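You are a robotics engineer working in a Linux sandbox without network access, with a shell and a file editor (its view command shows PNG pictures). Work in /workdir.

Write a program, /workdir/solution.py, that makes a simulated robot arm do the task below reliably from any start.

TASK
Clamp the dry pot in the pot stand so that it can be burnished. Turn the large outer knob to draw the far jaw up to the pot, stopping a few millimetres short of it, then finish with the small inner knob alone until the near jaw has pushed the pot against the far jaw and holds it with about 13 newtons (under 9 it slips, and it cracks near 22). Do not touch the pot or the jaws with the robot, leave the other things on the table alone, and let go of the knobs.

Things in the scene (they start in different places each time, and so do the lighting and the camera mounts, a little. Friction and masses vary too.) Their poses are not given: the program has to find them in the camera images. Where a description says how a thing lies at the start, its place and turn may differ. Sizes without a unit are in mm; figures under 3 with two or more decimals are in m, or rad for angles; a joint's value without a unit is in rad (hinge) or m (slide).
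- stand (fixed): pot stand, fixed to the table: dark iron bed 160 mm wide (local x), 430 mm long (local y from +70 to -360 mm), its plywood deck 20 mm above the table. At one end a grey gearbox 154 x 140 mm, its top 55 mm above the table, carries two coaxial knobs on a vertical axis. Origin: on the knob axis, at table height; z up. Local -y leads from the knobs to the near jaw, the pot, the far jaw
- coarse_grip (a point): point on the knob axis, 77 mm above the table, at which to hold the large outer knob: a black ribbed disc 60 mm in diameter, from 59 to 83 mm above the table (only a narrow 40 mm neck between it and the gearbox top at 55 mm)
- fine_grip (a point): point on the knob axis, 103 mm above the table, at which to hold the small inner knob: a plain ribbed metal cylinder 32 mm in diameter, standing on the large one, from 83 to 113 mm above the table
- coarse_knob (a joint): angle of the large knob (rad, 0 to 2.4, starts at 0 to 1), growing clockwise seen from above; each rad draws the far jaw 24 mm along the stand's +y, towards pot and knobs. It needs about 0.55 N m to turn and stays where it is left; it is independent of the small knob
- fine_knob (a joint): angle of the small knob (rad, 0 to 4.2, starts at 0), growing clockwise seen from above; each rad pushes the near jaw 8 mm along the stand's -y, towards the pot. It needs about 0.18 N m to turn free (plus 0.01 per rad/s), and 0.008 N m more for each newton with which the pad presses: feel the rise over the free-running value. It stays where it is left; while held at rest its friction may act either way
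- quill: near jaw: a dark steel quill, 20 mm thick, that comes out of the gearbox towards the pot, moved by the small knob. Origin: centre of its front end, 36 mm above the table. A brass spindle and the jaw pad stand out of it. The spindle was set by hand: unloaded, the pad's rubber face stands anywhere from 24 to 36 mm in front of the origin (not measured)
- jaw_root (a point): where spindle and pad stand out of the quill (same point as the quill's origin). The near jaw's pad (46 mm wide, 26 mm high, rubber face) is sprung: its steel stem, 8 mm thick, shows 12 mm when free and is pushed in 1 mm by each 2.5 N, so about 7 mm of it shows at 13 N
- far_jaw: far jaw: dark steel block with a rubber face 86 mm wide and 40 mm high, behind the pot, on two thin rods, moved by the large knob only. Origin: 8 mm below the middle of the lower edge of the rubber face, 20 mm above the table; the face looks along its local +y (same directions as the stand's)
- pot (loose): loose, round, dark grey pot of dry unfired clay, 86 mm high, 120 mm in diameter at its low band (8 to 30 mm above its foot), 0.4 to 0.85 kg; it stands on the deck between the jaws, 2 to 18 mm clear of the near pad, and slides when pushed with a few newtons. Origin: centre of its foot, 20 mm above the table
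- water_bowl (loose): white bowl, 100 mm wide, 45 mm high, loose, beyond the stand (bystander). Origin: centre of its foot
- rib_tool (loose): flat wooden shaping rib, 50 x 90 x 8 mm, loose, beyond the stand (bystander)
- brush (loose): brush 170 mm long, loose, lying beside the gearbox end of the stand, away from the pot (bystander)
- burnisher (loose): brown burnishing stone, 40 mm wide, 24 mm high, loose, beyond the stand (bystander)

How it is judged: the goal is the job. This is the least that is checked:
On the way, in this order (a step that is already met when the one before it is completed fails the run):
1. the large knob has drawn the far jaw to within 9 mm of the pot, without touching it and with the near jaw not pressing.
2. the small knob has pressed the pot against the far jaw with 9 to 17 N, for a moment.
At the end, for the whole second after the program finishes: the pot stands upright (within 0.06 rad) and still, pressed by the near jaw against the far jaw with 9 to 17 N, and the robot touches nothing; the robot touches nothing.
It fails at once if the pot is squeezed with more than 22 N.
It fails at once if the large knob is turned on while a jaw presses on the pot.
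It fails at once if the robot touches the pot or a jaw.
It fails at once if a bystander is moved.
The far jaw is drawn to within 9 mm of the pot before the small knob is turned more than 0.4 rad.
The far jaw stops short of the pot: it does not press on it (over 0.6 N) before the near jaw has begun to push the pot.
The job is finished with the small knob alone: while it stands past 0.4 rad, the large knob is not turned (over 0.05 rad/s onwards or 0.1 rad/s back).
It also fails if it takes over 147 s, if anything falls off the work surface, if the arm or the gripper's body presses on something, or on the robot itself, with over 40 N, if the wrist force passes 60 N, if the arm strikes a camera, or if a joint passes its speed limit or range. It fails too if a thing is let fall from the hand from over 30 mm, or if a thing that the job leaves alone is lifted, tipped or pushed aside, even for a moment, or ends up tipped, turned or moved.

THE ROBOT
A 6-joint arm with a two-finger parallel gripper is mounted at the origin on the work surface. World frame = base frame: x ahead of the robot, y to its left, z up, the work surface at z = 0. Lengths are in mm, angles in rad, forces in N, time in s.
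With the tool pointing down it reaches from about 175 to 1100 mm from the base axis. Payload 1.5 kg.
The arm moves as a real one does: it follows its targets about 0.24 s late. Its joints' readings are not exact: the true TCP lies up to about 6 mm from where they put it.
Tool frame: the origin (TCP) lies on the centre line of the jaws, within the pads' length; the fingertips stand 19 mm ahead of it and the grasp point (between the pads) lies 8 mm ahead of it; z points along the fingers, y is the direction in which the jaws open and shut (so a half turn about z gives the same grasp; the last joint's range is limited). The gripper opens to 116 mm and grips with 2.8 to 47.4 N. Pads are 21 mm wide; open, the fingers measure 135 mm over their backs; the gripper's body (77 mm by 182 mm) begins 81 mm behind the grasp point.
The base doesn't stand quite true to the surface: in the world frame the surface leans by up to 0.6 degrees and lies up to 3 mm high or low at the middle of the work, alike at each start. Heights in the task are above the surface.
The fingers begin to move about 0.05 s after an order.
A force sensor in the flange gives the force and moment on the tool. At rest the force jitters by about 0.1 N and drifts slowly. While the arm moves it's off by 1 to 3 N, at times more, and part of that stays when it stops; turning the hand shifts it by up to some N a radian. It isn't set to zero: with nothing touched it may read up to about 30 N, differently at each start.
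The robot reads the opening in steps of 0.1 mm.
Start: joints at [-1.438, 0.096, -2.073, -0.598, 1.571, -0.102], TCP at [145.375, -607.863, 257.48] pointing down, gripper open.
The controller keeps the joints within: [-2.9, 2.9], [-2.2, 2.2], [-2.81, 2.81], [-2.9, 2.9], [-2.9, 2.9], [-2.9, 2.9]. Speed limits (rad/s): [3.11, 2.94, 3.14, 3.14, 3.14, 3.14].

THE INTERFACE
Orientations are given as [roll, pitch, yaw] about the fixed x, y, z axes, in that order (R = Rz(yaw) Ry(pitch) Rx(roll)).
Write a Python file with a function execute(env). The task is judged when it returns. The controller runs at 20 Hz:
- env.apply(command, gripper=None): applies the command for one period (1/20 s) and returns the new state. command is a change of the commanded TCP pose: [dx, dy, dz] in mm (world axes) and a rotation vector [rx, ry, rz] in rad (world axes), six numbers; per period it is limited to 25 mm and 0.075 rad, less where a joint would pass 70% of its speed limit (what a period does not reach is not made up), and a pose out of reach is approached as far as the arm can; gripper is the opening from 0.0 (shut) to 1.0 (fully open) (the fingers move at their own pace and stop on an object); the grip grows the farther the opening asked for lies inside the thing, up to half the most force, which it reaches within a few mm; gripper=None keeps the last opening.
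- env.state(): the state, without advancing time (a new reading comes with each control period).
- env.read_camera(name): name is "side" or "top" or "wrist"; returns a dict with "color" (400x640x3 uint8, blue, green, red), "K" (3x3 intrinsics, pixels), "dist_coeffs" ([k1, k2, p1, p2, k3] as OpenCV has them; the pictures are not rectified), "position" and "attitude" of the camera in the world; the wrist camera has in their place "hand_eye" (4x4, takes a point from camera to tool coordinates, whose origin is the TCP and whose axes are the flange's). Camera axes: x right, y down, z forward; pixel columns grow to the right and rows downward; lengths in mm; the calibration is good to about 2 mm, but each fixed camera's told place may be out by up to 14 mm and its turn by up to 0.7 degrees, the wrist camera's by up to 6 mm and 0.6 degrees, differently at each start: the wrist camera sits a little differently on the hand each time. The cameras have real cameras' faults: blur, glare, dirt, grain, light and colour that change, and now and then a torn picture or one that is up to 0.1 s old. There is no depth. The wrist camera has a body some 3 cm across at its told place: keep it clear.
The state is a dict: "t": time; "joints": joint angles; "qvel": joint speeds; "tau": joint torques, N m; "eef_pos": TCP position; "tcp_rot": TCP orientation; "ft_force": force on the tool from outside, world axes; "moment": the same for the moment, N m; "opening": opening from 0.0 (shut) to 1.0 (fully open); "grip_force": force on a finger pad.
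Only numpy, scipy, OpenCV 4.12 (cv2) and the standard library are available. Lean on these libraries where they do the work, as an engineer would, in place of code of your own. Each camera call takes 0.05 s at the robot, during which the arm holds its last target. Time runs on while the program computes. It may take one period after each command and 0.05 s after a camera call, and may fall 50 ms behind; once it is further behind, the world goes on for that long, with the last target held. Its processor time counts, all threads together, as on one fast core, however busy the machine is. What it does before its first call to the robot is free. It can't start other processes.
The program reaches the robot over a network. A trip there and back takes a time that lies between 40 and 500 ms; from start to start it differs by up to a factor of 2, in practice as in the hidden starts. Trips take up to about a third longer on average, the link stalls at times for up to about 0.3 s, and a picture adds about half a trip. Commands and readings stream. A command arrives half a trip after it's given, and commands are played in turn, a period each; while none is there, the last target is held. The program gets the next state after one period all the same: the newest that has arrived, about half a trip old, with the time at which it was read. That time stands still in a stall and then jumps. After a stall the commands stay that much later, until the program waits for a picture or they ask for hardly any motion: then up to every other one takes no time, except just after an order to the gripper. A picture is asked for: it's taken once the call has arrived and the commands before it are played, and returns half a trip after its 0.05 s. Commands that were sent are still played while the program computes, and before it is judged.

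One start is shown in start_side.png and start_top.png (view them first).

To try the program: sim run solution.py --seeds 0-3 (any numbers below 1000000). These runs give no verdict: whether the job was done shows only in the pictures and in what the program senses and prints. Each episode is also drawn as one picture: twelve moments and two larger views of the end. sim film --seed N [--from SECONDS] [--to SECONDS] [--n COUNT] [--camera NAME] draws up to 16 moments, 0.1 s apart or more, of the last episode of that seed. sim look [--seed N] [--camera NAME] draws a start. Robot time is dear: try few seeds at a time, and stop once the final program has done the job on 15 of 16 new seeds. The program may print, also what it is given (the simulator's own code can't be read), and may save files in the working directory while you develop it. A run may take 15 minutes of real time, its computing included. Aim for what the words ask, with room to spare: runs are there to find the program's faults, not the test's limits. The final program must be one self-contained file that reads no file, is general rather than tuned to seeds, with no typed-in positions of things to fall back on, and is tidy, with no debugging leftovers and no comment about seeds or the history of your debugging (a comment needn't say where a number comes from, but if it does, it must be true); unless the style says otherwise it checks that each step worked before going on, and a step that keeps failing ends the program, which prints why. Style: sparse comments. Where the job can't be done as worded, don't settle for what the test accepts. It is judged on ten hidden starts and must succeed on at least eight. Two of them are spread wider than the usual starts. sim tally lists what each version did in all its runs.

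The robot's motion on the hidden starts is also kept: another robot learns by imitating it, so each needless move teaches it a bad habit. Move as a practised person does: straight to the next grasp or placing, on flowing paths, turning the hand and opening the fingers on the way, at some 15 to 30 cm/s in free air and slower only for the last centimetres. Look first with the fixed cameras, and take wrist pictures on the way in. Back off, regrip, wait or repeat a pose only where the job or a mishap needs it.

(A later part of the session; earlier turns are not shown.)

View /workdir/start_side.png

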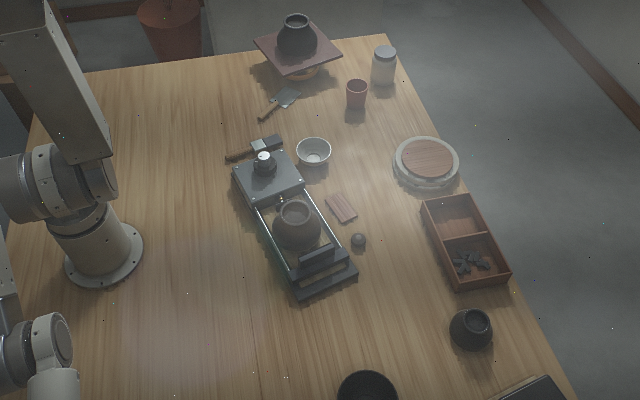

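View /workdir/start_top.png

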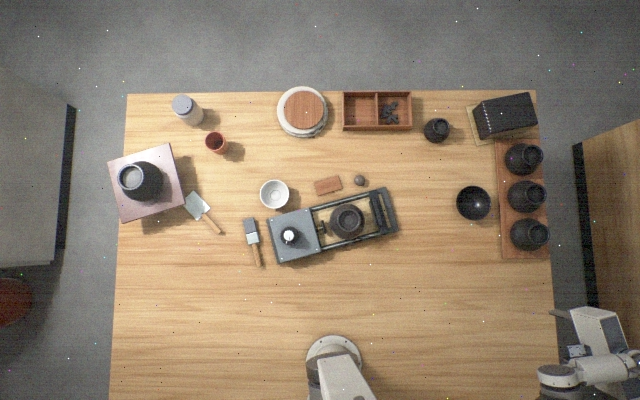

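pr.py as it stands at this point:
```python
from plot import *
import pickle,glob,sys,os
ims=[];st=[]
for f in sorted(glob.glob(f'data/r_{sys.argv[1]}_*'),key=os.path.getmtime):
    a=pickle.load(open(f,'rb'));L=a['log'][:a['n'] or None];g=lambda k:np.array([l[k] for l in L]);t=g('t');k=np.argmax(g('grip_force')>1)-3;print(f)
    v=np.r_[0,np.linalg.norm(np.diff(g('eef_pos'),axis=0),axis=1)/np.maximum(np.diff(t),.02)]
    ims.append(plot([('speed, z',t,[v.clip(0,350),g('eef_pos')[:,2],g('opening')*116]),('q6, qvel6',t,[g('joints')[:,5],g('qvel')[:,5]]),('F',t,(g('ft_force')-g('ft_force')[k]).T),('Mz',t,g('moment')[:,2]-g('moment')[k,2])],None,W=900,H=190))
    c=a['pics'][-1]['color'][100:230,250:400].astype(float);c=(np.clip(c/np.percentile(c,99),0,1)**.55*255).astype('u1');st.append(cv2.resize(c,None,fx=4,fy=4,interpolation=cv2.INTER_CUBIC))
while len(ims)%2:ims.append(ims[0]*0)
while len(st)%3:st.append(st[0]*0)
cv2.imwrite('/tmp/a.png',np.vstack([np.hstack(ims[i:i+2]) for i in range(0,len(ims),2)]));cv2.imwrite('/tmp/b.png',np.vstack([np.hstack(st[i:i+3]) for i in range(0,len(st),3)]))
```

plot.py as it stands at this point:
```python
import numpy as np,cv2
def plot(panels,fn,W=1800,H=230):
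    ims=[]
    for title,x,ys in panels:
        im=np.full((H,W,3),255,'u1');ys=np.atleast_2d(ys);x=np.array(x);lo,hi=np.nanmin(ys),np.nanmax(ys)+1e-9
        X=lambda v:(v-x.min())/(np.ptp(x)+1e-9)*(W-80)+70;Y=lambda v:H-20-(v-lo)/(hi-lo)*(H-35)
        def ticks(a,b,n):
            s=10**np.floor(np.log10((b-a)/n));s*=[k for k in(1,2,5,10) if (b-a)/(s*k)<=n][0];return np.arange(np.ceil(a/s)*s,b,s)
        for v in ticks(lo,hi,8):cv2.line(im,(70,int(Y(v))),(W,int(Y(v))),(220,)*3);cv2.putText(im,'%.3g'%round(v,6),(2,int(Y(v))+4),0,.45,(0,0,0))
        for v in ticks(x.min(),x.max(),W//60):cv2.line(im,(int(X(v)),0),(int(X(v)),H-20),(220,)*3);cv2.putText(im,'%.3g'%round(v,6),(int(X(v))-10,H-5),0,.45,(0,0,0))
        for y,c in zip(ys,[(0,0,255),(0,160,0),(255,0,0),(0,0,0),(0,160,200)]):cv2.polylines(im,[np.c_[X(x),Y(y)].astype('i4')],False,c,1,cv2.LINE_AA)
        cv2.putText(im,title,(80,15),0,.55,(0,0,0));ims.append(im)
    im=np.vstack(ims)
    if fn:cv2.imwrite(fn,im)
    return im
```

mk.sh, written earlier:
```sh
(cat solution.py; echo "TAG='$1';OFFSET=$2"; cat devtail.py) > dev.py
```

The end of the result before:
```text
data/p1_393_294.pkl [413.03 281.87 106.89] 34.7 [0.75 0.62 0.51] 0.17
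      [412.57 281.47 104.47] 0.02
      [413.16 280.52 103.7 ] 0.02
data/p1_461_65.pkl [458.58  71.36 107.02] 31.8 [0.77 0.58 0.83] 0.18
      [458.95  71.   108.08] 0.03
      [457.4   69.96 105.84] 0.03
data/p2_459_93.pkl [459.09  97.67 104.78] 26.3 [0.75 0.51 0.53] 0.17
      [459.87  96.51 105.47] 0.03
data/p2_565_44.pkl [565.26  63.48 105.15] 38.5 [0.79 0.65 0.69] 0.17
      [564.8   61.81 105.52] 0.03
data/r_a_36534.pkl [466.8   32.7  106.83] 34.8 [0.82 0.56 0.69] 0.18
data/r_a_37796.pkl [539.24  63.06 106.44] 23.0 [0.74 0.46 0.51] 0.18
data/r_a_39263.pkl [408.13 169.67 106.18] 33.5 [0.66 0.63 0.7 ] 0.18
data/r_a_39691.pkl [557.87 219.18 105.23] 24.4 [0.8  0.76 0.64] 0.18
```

```bash
cd /workdir; sh mk.sh b '(0,0)' 1; sim run dev.py --seeds 11-13 | grep -v drawn; python3 pr.py b
```

View /tmp/a.png

View /tmp/b.png

```text
seed 11: ran (33.67 s, 0.36 s of it while the program computed)
  peaks (forces smoothed over 0.04 s; joint_speed as a share of its limit): {'wrist_N': 15.38, 'joint_speed': 0.42}
  printed:
       locate 0.75
      sight False [448.22  30.99 103.96] -0.301 [  -2.72 -191.32 -284.67] [0.75 0.61 0.64]
       locate 0.85
      sight False [464.89  32.36 111.24] -0.294 [  -2.59 -191.9  -287.57] [0.85 0.75 0.8 ]
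       locate 0.98
       locate 0.81
      sight True [469.09  32.24 108.33] -0.305 [  -2.93 -192.91 -287.72] [0.83 0.54 0.65]
    gap between far jaw and pot, by camera: [33.4 35.7 34.8]
       locate 0.64
      pin [464.34  32.33 105.71] [1.03 9.21] qvel [ 2.3  -1.85 -2.64  1.87  1.56 -3.15] 1.3
       locate 0.88
      sight False [464.82  32.95 110.19] -0.293 [  -2.73 -192.71 -257.51] [0.88 0.66 0.66]
    gap after the large knob: 4.6 mm
    small knob turned 2.25 rad, pad force 11.9 +- 0.7 N
    done at 21.4
       locate 0.71
      pin [465.27  33.35 105.23] [ 1.83 11.  ] qvel [ 2.66 -0.45 -0.97 -2.27  1.42  2.11] -1.57
       locate 0.61
      pin [465.08  32.15 105.94] [3.44 5.03] qvel [ 0.99 -0.57  2.04  2.21  0.11 -2.79] 1.57
    data/r_b_36534.pkl
seed 12: ran (31.86 s, 0.33 s of it while the program computed)
  peaks (forces smoothed over 0.04 s; joint_speed as a share of its limit): {'wrist_N': 15.91, 'joint_speed': 0.42}
  printed:
       locate 0.79
      sight False [535.68  70.08 101.41] -0.04 [  -2.18 -194.06 -277.68] [0.79 0.61 0.79]
       locate 0.74
      sight False [523.81  71.71 100.06] -0.023 [  -0.2  -193.05 -277.58] [0.72 0.69 0.79]
       locate 0.92
       locate 0.68
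      sight True [540.84  64.86 106.33] -0.031 [  -1.09 -195.23 -279.32] [0.72 0.53 0.55]
    gap between far jaw and pot, by camera: [23.6 24.5 24.1]
       locate 0.59
      pin [537.35  62.74 105.51] [5.68 4.54] qvel [-0.42  0.85 -4.27  0.49 -3.16 -2.  ] 1.57
       locate 0.67
      sight False [523.55  71.34 100.71] -0.024 [   0.38 -193.63 -258.12] [0.65 0.67 0.73]
    gap after the large knob: 4.6 mm
    stopped: the small knob's torque does not show the pot being clamped
    done at 19.4
       locate 0.69
      pin [538.05  63.47 105.61] [-0.69  4.72] qvel [ 5.47 -0.11  2.35 -2.47  2.28 -0.14] -1.5
       locate 0.6
      pin [538.23  61.72 104.14] [-0.22  4.7 ] qvel [ 2.17 -0.01 -0.46  0.42 -0.43 -0.56] 1.64
    data/r_b_37796.pkl
seed 13: ran (37.72 s, 0.53 s of it while the program computed)
  peaks (forces smoothed over 0.04 s; joint_speed as a share of its limit): {'wrist_N': 50.67, 'joint_speed': 0.42}
  printed:
       locate 0.55
      sight False [555.64 223.94 110.38] -0.008 [   6.56 -191.09 -276.53] [0.55 0.6  0.71]
       locate 0.24
      sight False [ 547.97 -295.44   97.91] 3.117 [   9.22 -195.83 -270.02] [0.24 0.24 0.23]
       locate 0.12
      sight False [ 624.44 -293.57  116.05] -2.889 [   4.74 -202.09 -255.04] [0.12 0.24 0.32]
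       locate 0.14
      sight False [ 505.37 -285.47  125.1 ] 2.887 [  -9.93 -197.38 -266.49] [0.14 0.23 0.28]
       locate 0.82
      sight False [546.12 222.34  99.11] -0.004 [  -3.58 -192.8  -276.95] [0.83 0.63 0.83]
       locate 0.91
       locate 0.79
      sight True [558.53 219.67 105.17] -0.009 [  -3.12 -193.16 -277.4 ] [0.8  0.74 0.65]
    gap between far jaw and pot, by camera: [25.4 24.2 24.2]
       locate 0.62
      pin [553.77 217.51 103.24] [1.49 3.06] qvel [-5.5  -3.31 -7.35 -2.61  2.59  0.61] 1.59
       locate 0.82
      sight False [546.07 222.23  99.08] -0.005 [  -2.94 -193.14 -257.37] [0.81 0.63 0.81]
    gap after the large knob: 4.6 mm
    small knob turned 2.82 rad, pad force 14.6 +- 0.4 N
    done at 25.3833
       locate 0.66
      pin [556.39 218.43 104.72] [0.37 4.41] qvel [-0.77  0.95  1.53  0.56 -4.2   3.35] -1.23
       locate 0.62
      pin [557.49 216.38 102.  ] [1.82 3.26] qvel [ 0.07  1.05  2.13 -0.19 -1.19  1.02] 1.91
    data/r_b_39691.pkl
3 run
data/r_b_37796.pkl
data/r_b_36534.pkl
data/r_b_39691.pkl
```

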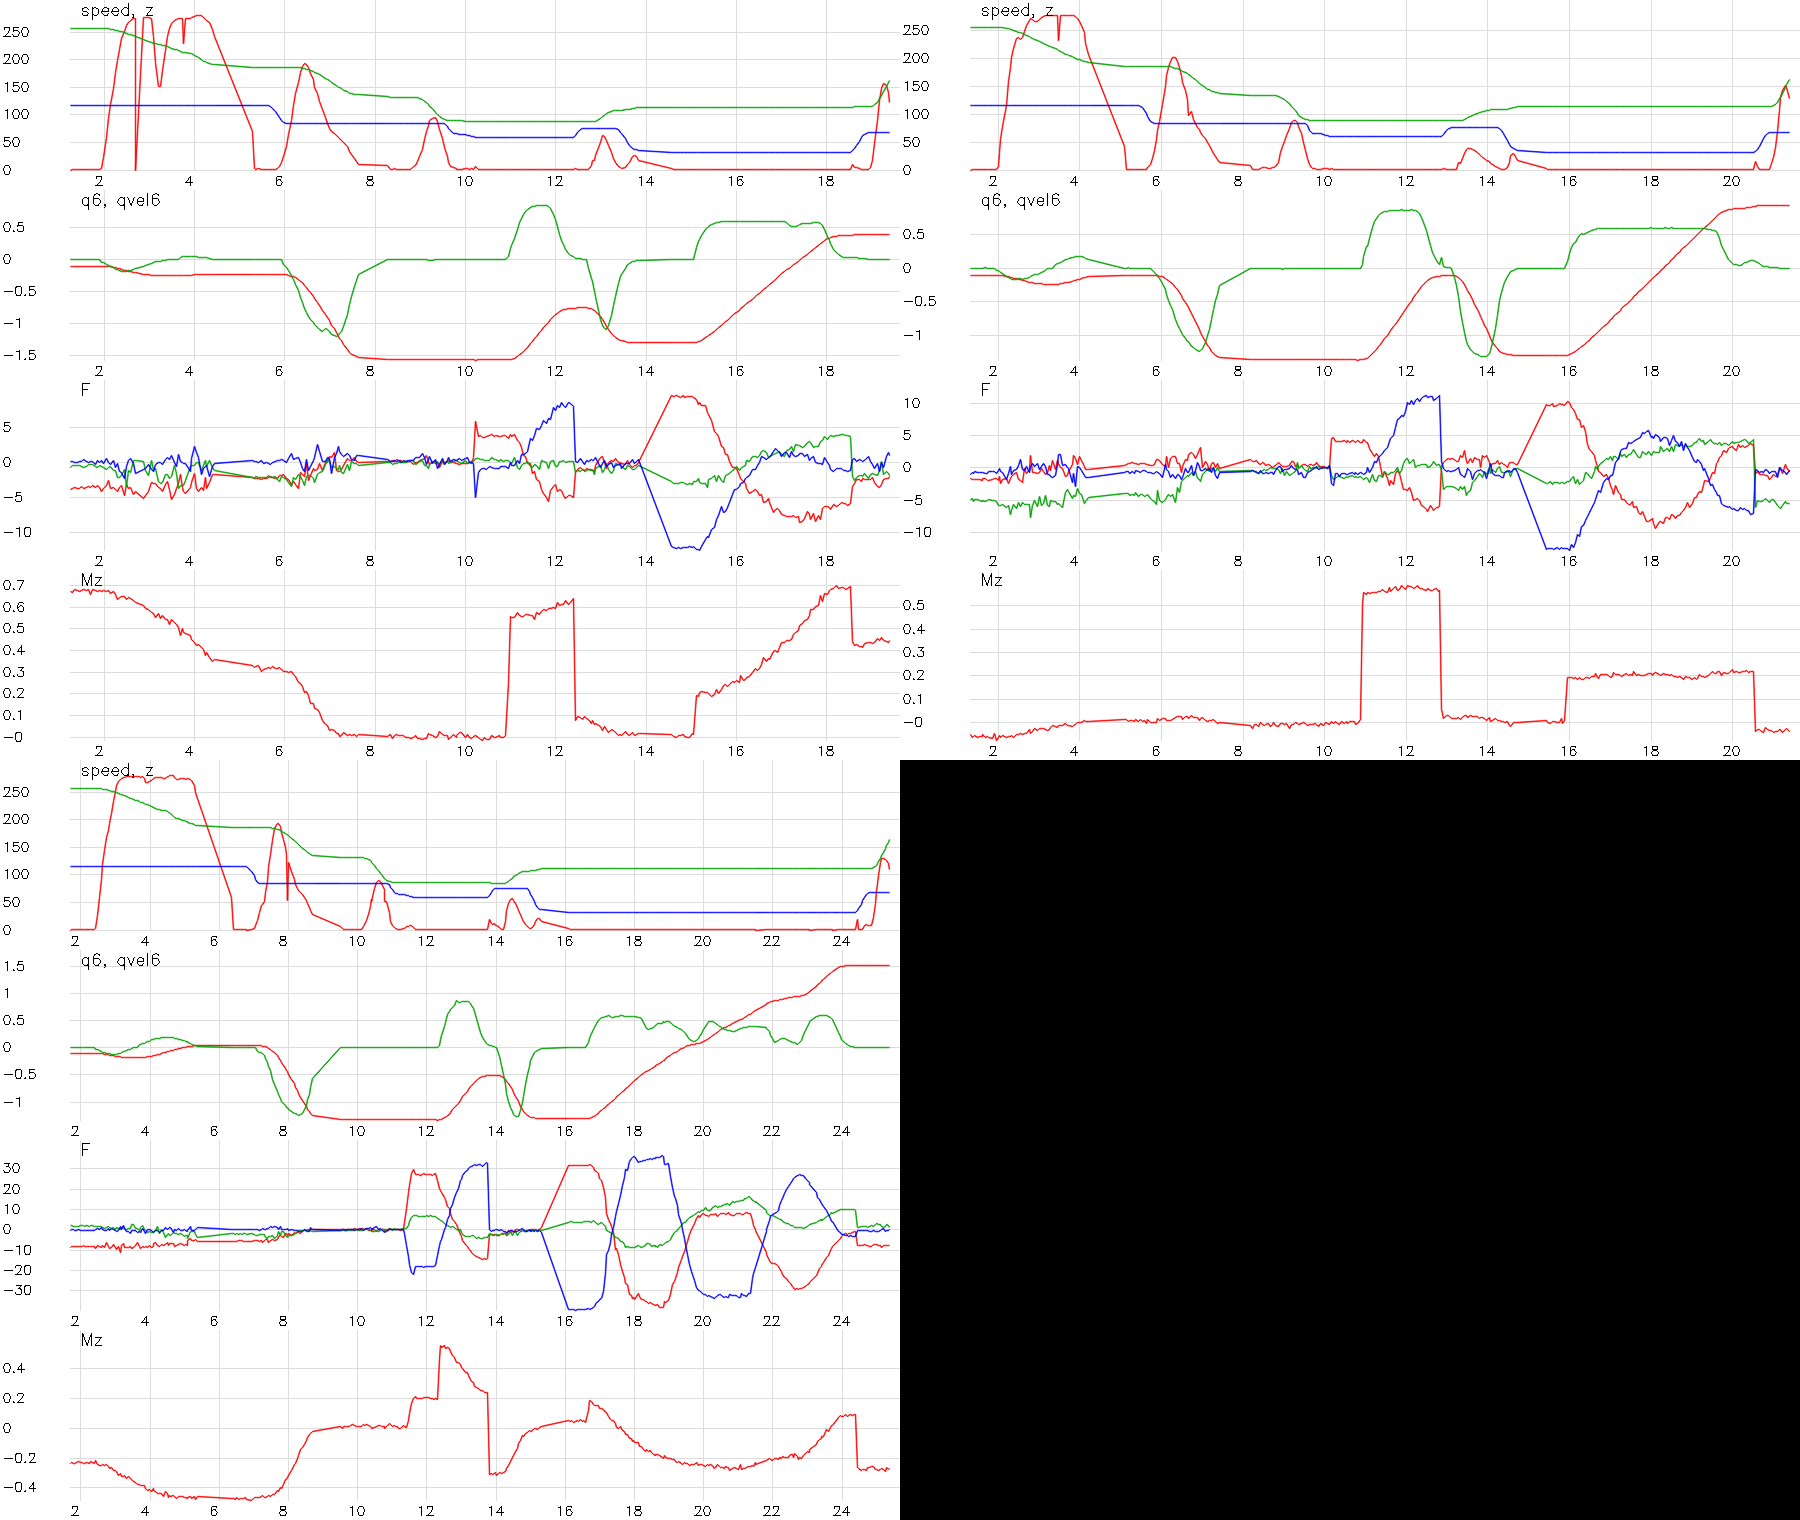

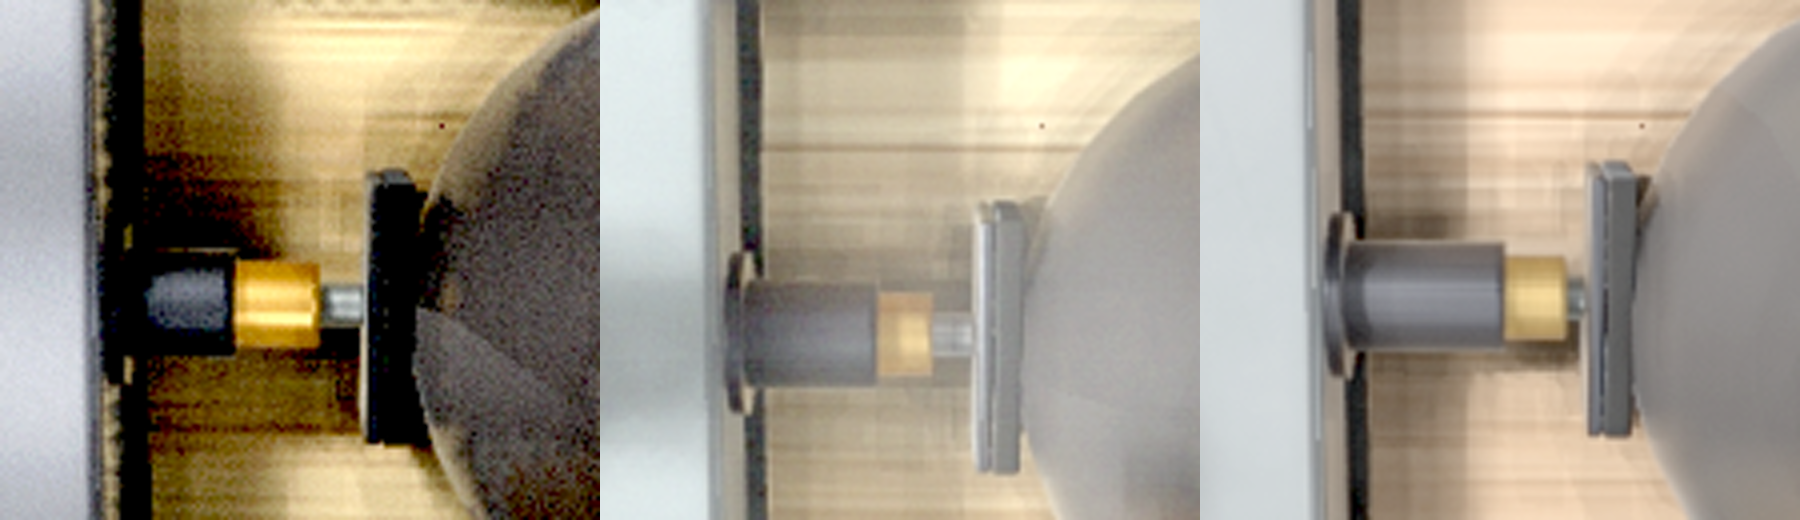

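```bash
cd /workdir; cat > an.py <<'E'
import pickle,glob,numpy as np
def load(f):
    a=pickle.load(open(f,'rb'));L=a['log'][:a['n'] or None];g=lambda k:np.array([l[k] for l in L]);return a,L,g
def fine(f):
    a,L,g=load(f);go=np.array([np.nan if l['g'] is None else l['g']*116 for l in L]);k0=np.where(abs(go-18)<.1)[0][-1]
    n=np.where(abs(go-65)<.1)[0][0]-20;y=g('tcp_rot')[:,2];B=np.c_[y*0+1,np.sin(y),np.cos(y)];W=np.c_[g('ft_force'),g('moment')[:,2]]
    W=W-B@np.linalg.lstsq(B[:n],W[:n],rcond=None)[0]
    return L[k0+1:],W[k0+1:]
E
python3 - <<'E'
from an import *
from plot import *
np.set_printoptions(precision=1,suppress=True,linewidth=200)
P=[]
for f in sorted(glob.glob('data/r_b_*')):
    L,W=fine(f);g=lambda k:np.array([l[k] for l in L]);v=g('qvel')[:,5];m=v>.08;q=g('joints')[:,5];q=q-q[0];t=g('t');acc=np.r_[0,np.diff(v)/np.maximum(np.diff(t),.01)]
    P+=[(f,q[m],[(W[:,3]-.01*v)[m],(g('tau')[:,5]-.487-.187*v-.013*acc)[m]]),('F',q[m],W[m,:3].T)]
plot(P,'/tmp/a.png')
# tail of the post-job moves (not interrupted by a picture)
for f in sorted(glob.glob('data/r_b_*'))[:2]:
    a,L,g=load(f);go=np.array([np.nan if l['g'] is None else l['g']*116 for l in L]);k=np.where(abs(go-65)<.1)[0][0]
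    print(f,[ (p['name'],round(p['s']['t'],2)) for p in a['pics']])
    t=g('t');j=np.argmax(t>a['pics'][3]['s']['t']-.01)
    for i in list(range(j-16,j+1))+list(range(k,k+26)):
        ref=L[j if i<=j else k+28];print(round(t[i],2),L[i]['eef_pos']-ref['eef_pos'],(L[i]['joints']-ref['joints'])*1000,round(L[i]['opening']*116,1),round(L[i]['grip_force'],1),L[i]['c'][2].round(1))
E
```

View /tmp/a.png

```text
data/r_b_36534.pkl [('top', 0.41), ('side', 1.05), ('wrist', 4.87), ('wrist', 8.12), ('side', 15.39), ('wrist', 24.01), ('wrist', 28.52), ('wrist', 32.17)]
6.65 [-11.2 -21.   37.6] [ -47.6 -130.9   -1.9  129.     0.   790. ] 84.0 0.0 -1.4
6.74 [ -7.1 -13.6  32.9] [ -30.6 -108.3    3.5  111.8    0.   685.6] 84.0 0.0 -1.0
6.78 [ -5.7 -10.9  30.6] [-24.5 -98.5   5.2 103.8   0.  636.4] 84.0 0.0 -0.6
6.83 [-4.2 -8.2 27.7] [-18.4 -87.2   6.6  93.9   0.  576.1] 84.0 0.0 -0.3
6.88 [-3.  -6.  24.8] [-13.4 -76.3   7.4  83.8   0.  514.7] 84.0 0.0 -0.1
6.93 [-2.  -4.3 21.8] [ -9.6 -65.9   7.6  73.6   0.  452.6] 84.0 0.0 -0.0
6.97 [-1.5 -3.4 19.8] [ -7.5 -59.1   7.6  66.8   0.  411.3] 84.0 0.0 0.0
7.02 [-0.6 -2.3 17. ] [ -5.  -49.4   7.6  56.8   0.  350.2] 84.0 0.0 0.0
7.08 [ 0.5 -1.3 13.5] [ -2.8 -37.3   7.6  44.1   0.  272.7] 84.0 0.0 0.0
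7.13 [ 1.3 -0.9 11.2] [ -1.7 -29.2   7.7  35.3   0.  219.3] 84.0 0.0 0.0
7.18 [ 1.8 -0.7  9.5] [ -1.1 -23.2   7.7  28.7  -0.  179. ] 84.0 0.0 0.0
7.23 [ 2.6 -0.4  7.5] [ -0.6 -16.    7.7  20.7   0.  129.9] 84.0 0.0 0.0
7.28 [ 3.1 -0.3  6.1] [ -0.3 -10.9   7.7  15.1  -0.   95.4] 84.0 0.0 0.0
7.33 [ 3.5 -0.3  5. ] [-0.2 -7.   7.7 10.6 -0.  67.8] 84.0 0.0 0.0
7.37 [ 3.7 -0.3  4.4] [-0.1 -4.9  7.7  8.3  0.  53.2] 84.0 0.0 0.0
7.43 [ 4.  -0.3  3.6] [ 0.  -2.   7.7  4.8 -0.  31.7] 84.0 0.0 0.0
8.18 [0. 0. 0.] [0. 0. 0. 0. 0. 0.] 84.0 0.0 -0.0
9.07 [ 3.   0.3 34.3] [   1.1 -102.5   16.9  119.4    0.1    1. ] 84.0 0.0 0.0
9.13 [ 2.5  0.3 29.9] [  0.9 -90.5  14.1 104.7   0.1   0.8] 84.0 0.0 0.0
9.18 [ 1.9  0.2 25.8] [  0.7 -78.8  11.5  91.1   0.1   0.6] 84.0 0.0 0.0
9.23 [ 1.3  0.2 21.3] [  0.6 -66.4   9.   76.8   0.1   0.5] 84.0 0.0 0.0
9.28 [ 0.8  0.2 17.7] [  0.4 -55.8   7.   64.9   0.1   0.4] 84.0 0.0 0.0
9.32 [ 0.2  0.2 13.4] [  0.3 -43.4   5.   51.2   0.1   0.3] 84.0 0.0 0.0
9.37 [-0.2  0.1 10.1] [  0.2 -33.9   3.6  40.8   0.1   0.2] 84.0 0.0 0.0
9.43 [-0.6  0.1  5.8] [  0.1 -20.8   1.9  26.8   0.1   0.1] 84.0 0.0 0.0
9.48 [-0.8  0.1  3.8] [  0.  -14.5   1.3  20.    0.1   0.1] 84.0 0.0 0.0
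9.52 [-0.8  0.1  2.1] [ 0.  -9.   0.7 13.8  0.1  0. ] 83.1 0.0 0.0
9.57 [-0.8  0.1  1.2] [ 0.  -5.9  0.5 10.   0.1  0. ] 79.6 0.0 0.0
9.63 [-0.5  0.1  0.6] [ 0.  -3.2  0.3  6.   0.1  0. ] 71.9 0.0 0.0
9.68 [-0.3  0.1  0.5] [ 0.  -2.3  0.2  4.2  0.1  0. ] 67.5 0.0 0.0
9.71 [-0.2  0.   0.4] [ 0.  -2.1  0.2  3.5  0.1  0. ] 66.5 0.0 0.0
9.78 [-0.   0.   0.5] [ 0.  -1.7  0.2  2.2  0.1 -0. ] 65.3 0.0 0.0
9.81 [-0.   0.   0.4] [ 0.  -1.6  0.1  2.   0.1 -0. ] 65.2 0.0 0.0
9.84 [-0.   0.   0.4] [ 0.  -1.4  0.1  1.7  0.1 -0. ] 65.1 0.0 0.0
9.91 [-0.   0.   0.3] [ 0.  -1.1  0.   1.4  0.1 -0. ] 64.9 0.0 0.0
9.98 [-0.1  0.   0.2] [ 0.  -0.8 -0.   1.2  0.1 -0. ] 63.8 0.0 0.0
10.02 [-0.1  0.   0.1] [ 0.  -0.7 -0.   1.1  0.1 -0. ] 62.9 0.0 0.0
10.07 [-0.2  0.   0. ] [ 0.  -0.5 -0.1  1.1  0.1 -0. ] 61.9 0.0 0.0
10.12 [-0.2  0.1 -0. ] [ 0.  -0.3 -0.1  1.   0.1  0. ] 60.9 0.0 0.0
10.17 [-0.1  0.   0. ] [ 0.  -0.3  0.   0.7  0.  -0. ] 60.1 1.9 0.0
10.22 [-0. -0.  0.] [-0.  -0.1 -0.   0.1 -0.  -0. ] 59.6 23.7 0.0
10.28 [-0.  0. -0.] [ 0. -0.  0.  0. -0. -0.] 59.6 23.7 0.0
10.32 [-0.  0. -0.] [ 0. -0.  0.  0.  0. -0.] 59.6 23.7 0.0
data/r_b_37796.pkl [('top', 0.42), ('side', 1.02), ('wrist', 5.08), ('wrist', 8.2), ('side', 14.48), ('wrist', 22.39), ('wrist', 26.88), ('wrist', 30.38)]
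6.89 [ -3.7 -14.7  33.9] [-27.4 -87.    5.3  92.2   0.  709.2] 84.0 0.0 -1.3
6.93 [ -3.  -12.   31.7] [-22.4 -80.5   6.1  86.7   0.  663.8] 84.0 0.0 -0.9
6.98 [-2.3 -9.3 29.2] [-17.3 -73.    6.8  79.8   0.  608.1] 84.0 0.0 -0.6
7.04 [-1.6 -6.7 26.1] [-12.4 -64.3   7.1  71.3   0.  540.9] 84.0 0.0 -0.3
7.09 [-1.1 -4.9 23.3] [ -9.1 -56.8   7.1  63.6   0.  481.7] 84.0 0.0 -0.1
7.13 [-0.6 -3.7 21. ] [ -6.9 -50.5   7.1  57.1   0.  431.6] 84.0 0.0 -0.0
7.19 [ 0.1 -2.4 17.9] [ -4.4 -41.8   7.1  47.9   0.  361.8] 84.0 0.0 0.0
7.22 [ 0.4 -1.9 16.6] [ -3.6 -38.2   7.1  44.    0.  332.4] 84.0 0.0 0.0
7.25 [ 0.8 -1.5 14.9] [ -2.7 -33.5   7.1  38.9   0.  294.2] 84.0 0.0 0.0
7.3 [ 1.4 -0.9 12.6] [ -1.7 -26.9   7.1  31.7   0.  239.9] 84.0 0.0 0.0
7.38 [ 2.4 -0.4  9.1] [ -0.7 -17.3   7.1  21.    0.  160.3] 84.0 0.0 0.0
7.44 [ 2.9 -0.2  7.2] [ -0.4 -11.9   7.1  15.   -0.  114.9] 84.0 0.0 0.0
7.48 [ 3.2 -0.1  6.1] [-0.2 -8.7  7.1 11.5  0.  88.2] 84.0 0.0 0.0
7.54 [ 3.5 -0.   4.9] [-0.1 -5.2  7.1  7.6  0.  58.7] 84.0 0.0 0.0
7.58 [ 3.7 -0.   4.2] [-0.  -3.4  7.1  5.5  0.  42.9] 84.0 0.0 0.0
7.63 [3.9 0.  3.7] [-0.  -1.9  7.1  3.6  0.  28.8] 84.0 0.0 0.0
8.28 [0. 0. 0.] [0. 0. 0. 0. 0. 0.] 84.0 0.0 -0.0
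9.13 [ 2.7  1.6 33.7] [  2.9 -80.6  14.2  94.2  -0.    2.8] 84.0 0.0 0.0
9.18 [ 2.2  1.3 30.3] [  2.5 -73.3  12.2  85.3  -0.    2.5] 84.0 0.0 0.0
9.21 [ 1.8  1.1 27.4] [  2.1 -66.8  10.6  77.7  -0.    2.1] 84.0 0.0 0.0
9.26 [ 1.2  0.9 22.7] [  1.6 -56.3   8.3  65.7  -0.    1.7] 84.0 0.0 0.0
9.32 [ 0.4  0.5 16.5] [  1.  -42.1   5.4  49.7  -0.    1.1] 84.0 0.0 0.0
9.38 [-0.2  0.3 11.5] [  0.6 -30.2   3.4  36.9  -0.    0.8] 84.0 0.0 0.0
9.43 [-0.5  0.2  7.8] [  0.3 -21.4   2.1  27.4  -0.    0.5] 84.0 0.0 0.0
9.49 [-0.8  0.1  4.4] [  0.1 -13.1   1.2  18.5  -0.    0.3] 84.0 0.0 0.0
9.53 [-0.8  0.   2.7] [ 0.1 -8.9  0.7 13.7 -0.   0.2] 83.8 0.0 0.0
9.59 [-0.8  0.   1.3] [ 0.  -4.9  0.4  8.9 -0.   0.1] 79.6 0.0 0.0
9.63 [-0.6  0.   0.8] [ 0.  -3.3  0.3  6.5 -0.   0.1] 74.9 0.0 0.0
9.67 [-0.5  0.   0.6] [ 0.  -2.5  0.2  5.1 -0.   0.1] 70.9 0.0 0.0
9.74 [-0.2  0.   0.5] [ 0.  -1.7  0.2  3.1 -0.   0. ] 66.2 0.0 0.0
9.79 [-0.1  0.   0.5] [ 0.  -1.5  0.2  2.3 -0.   0. ] 65.4 0.0 0.0
9.81 [-0.1  0.   0.5] [ 0.  -1.5  0.2  2.1 -0.   0. ] 65.3 0.0 0.0
9.88 [-0.   0.   0.4] [ 0.  -1.2  0.1  1.6 -0.   0. ] 65.1 0.0 0.0
9.92 [-0.1  0.   0.4] [ 0.  -1.1  0.1  1.5 -0.  -0. ] 65.1 0.0 0.0
9.99 [-0.1  0.   0.2] [ 0.  -0.8  0.   1.3 -0.   0. ] 64.2 0.0 0.0
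10.04 [-0.2  0.   0.1] [ 0.  -0.6 -0.   1.2 -0.   0. ] 63.3 0.0 0.0
10.09 [-0.2  0.   0. ] [ 0.  -0.5 -0.1  1.2 -0.   0. ] 62.2 0.0 0.0
10.13 [-0.2  0.  -0. ] [ 0.  -0.4 -0.1  1.1 -0.   0. ] 61.5 0.0 0.0
10.18 [-0.2  0.  -0.1] [ 0.  -0.3 -0.1  1.1 -0.   0. ] 60.5 0.5 0.0
10.22 [-0.  0.  0.] [ 0.  -0.1 -0.   0.2  0.  -0. ] 59.7 13.4 0.0
10.28 [0. 0. 0.] [ 0.  0.  0.  0. -0. -0.] 59.6 23.7 -0.0
10.32 [ 0.  0. -0.] [ 0.  0.  0.  0. -0.  0.] 59.6 23.7 0.0
10.38 [-0.  0. -0.] [ 0.  0.  0.  0. -0. -0.] 59.6 23.7 0.0
```

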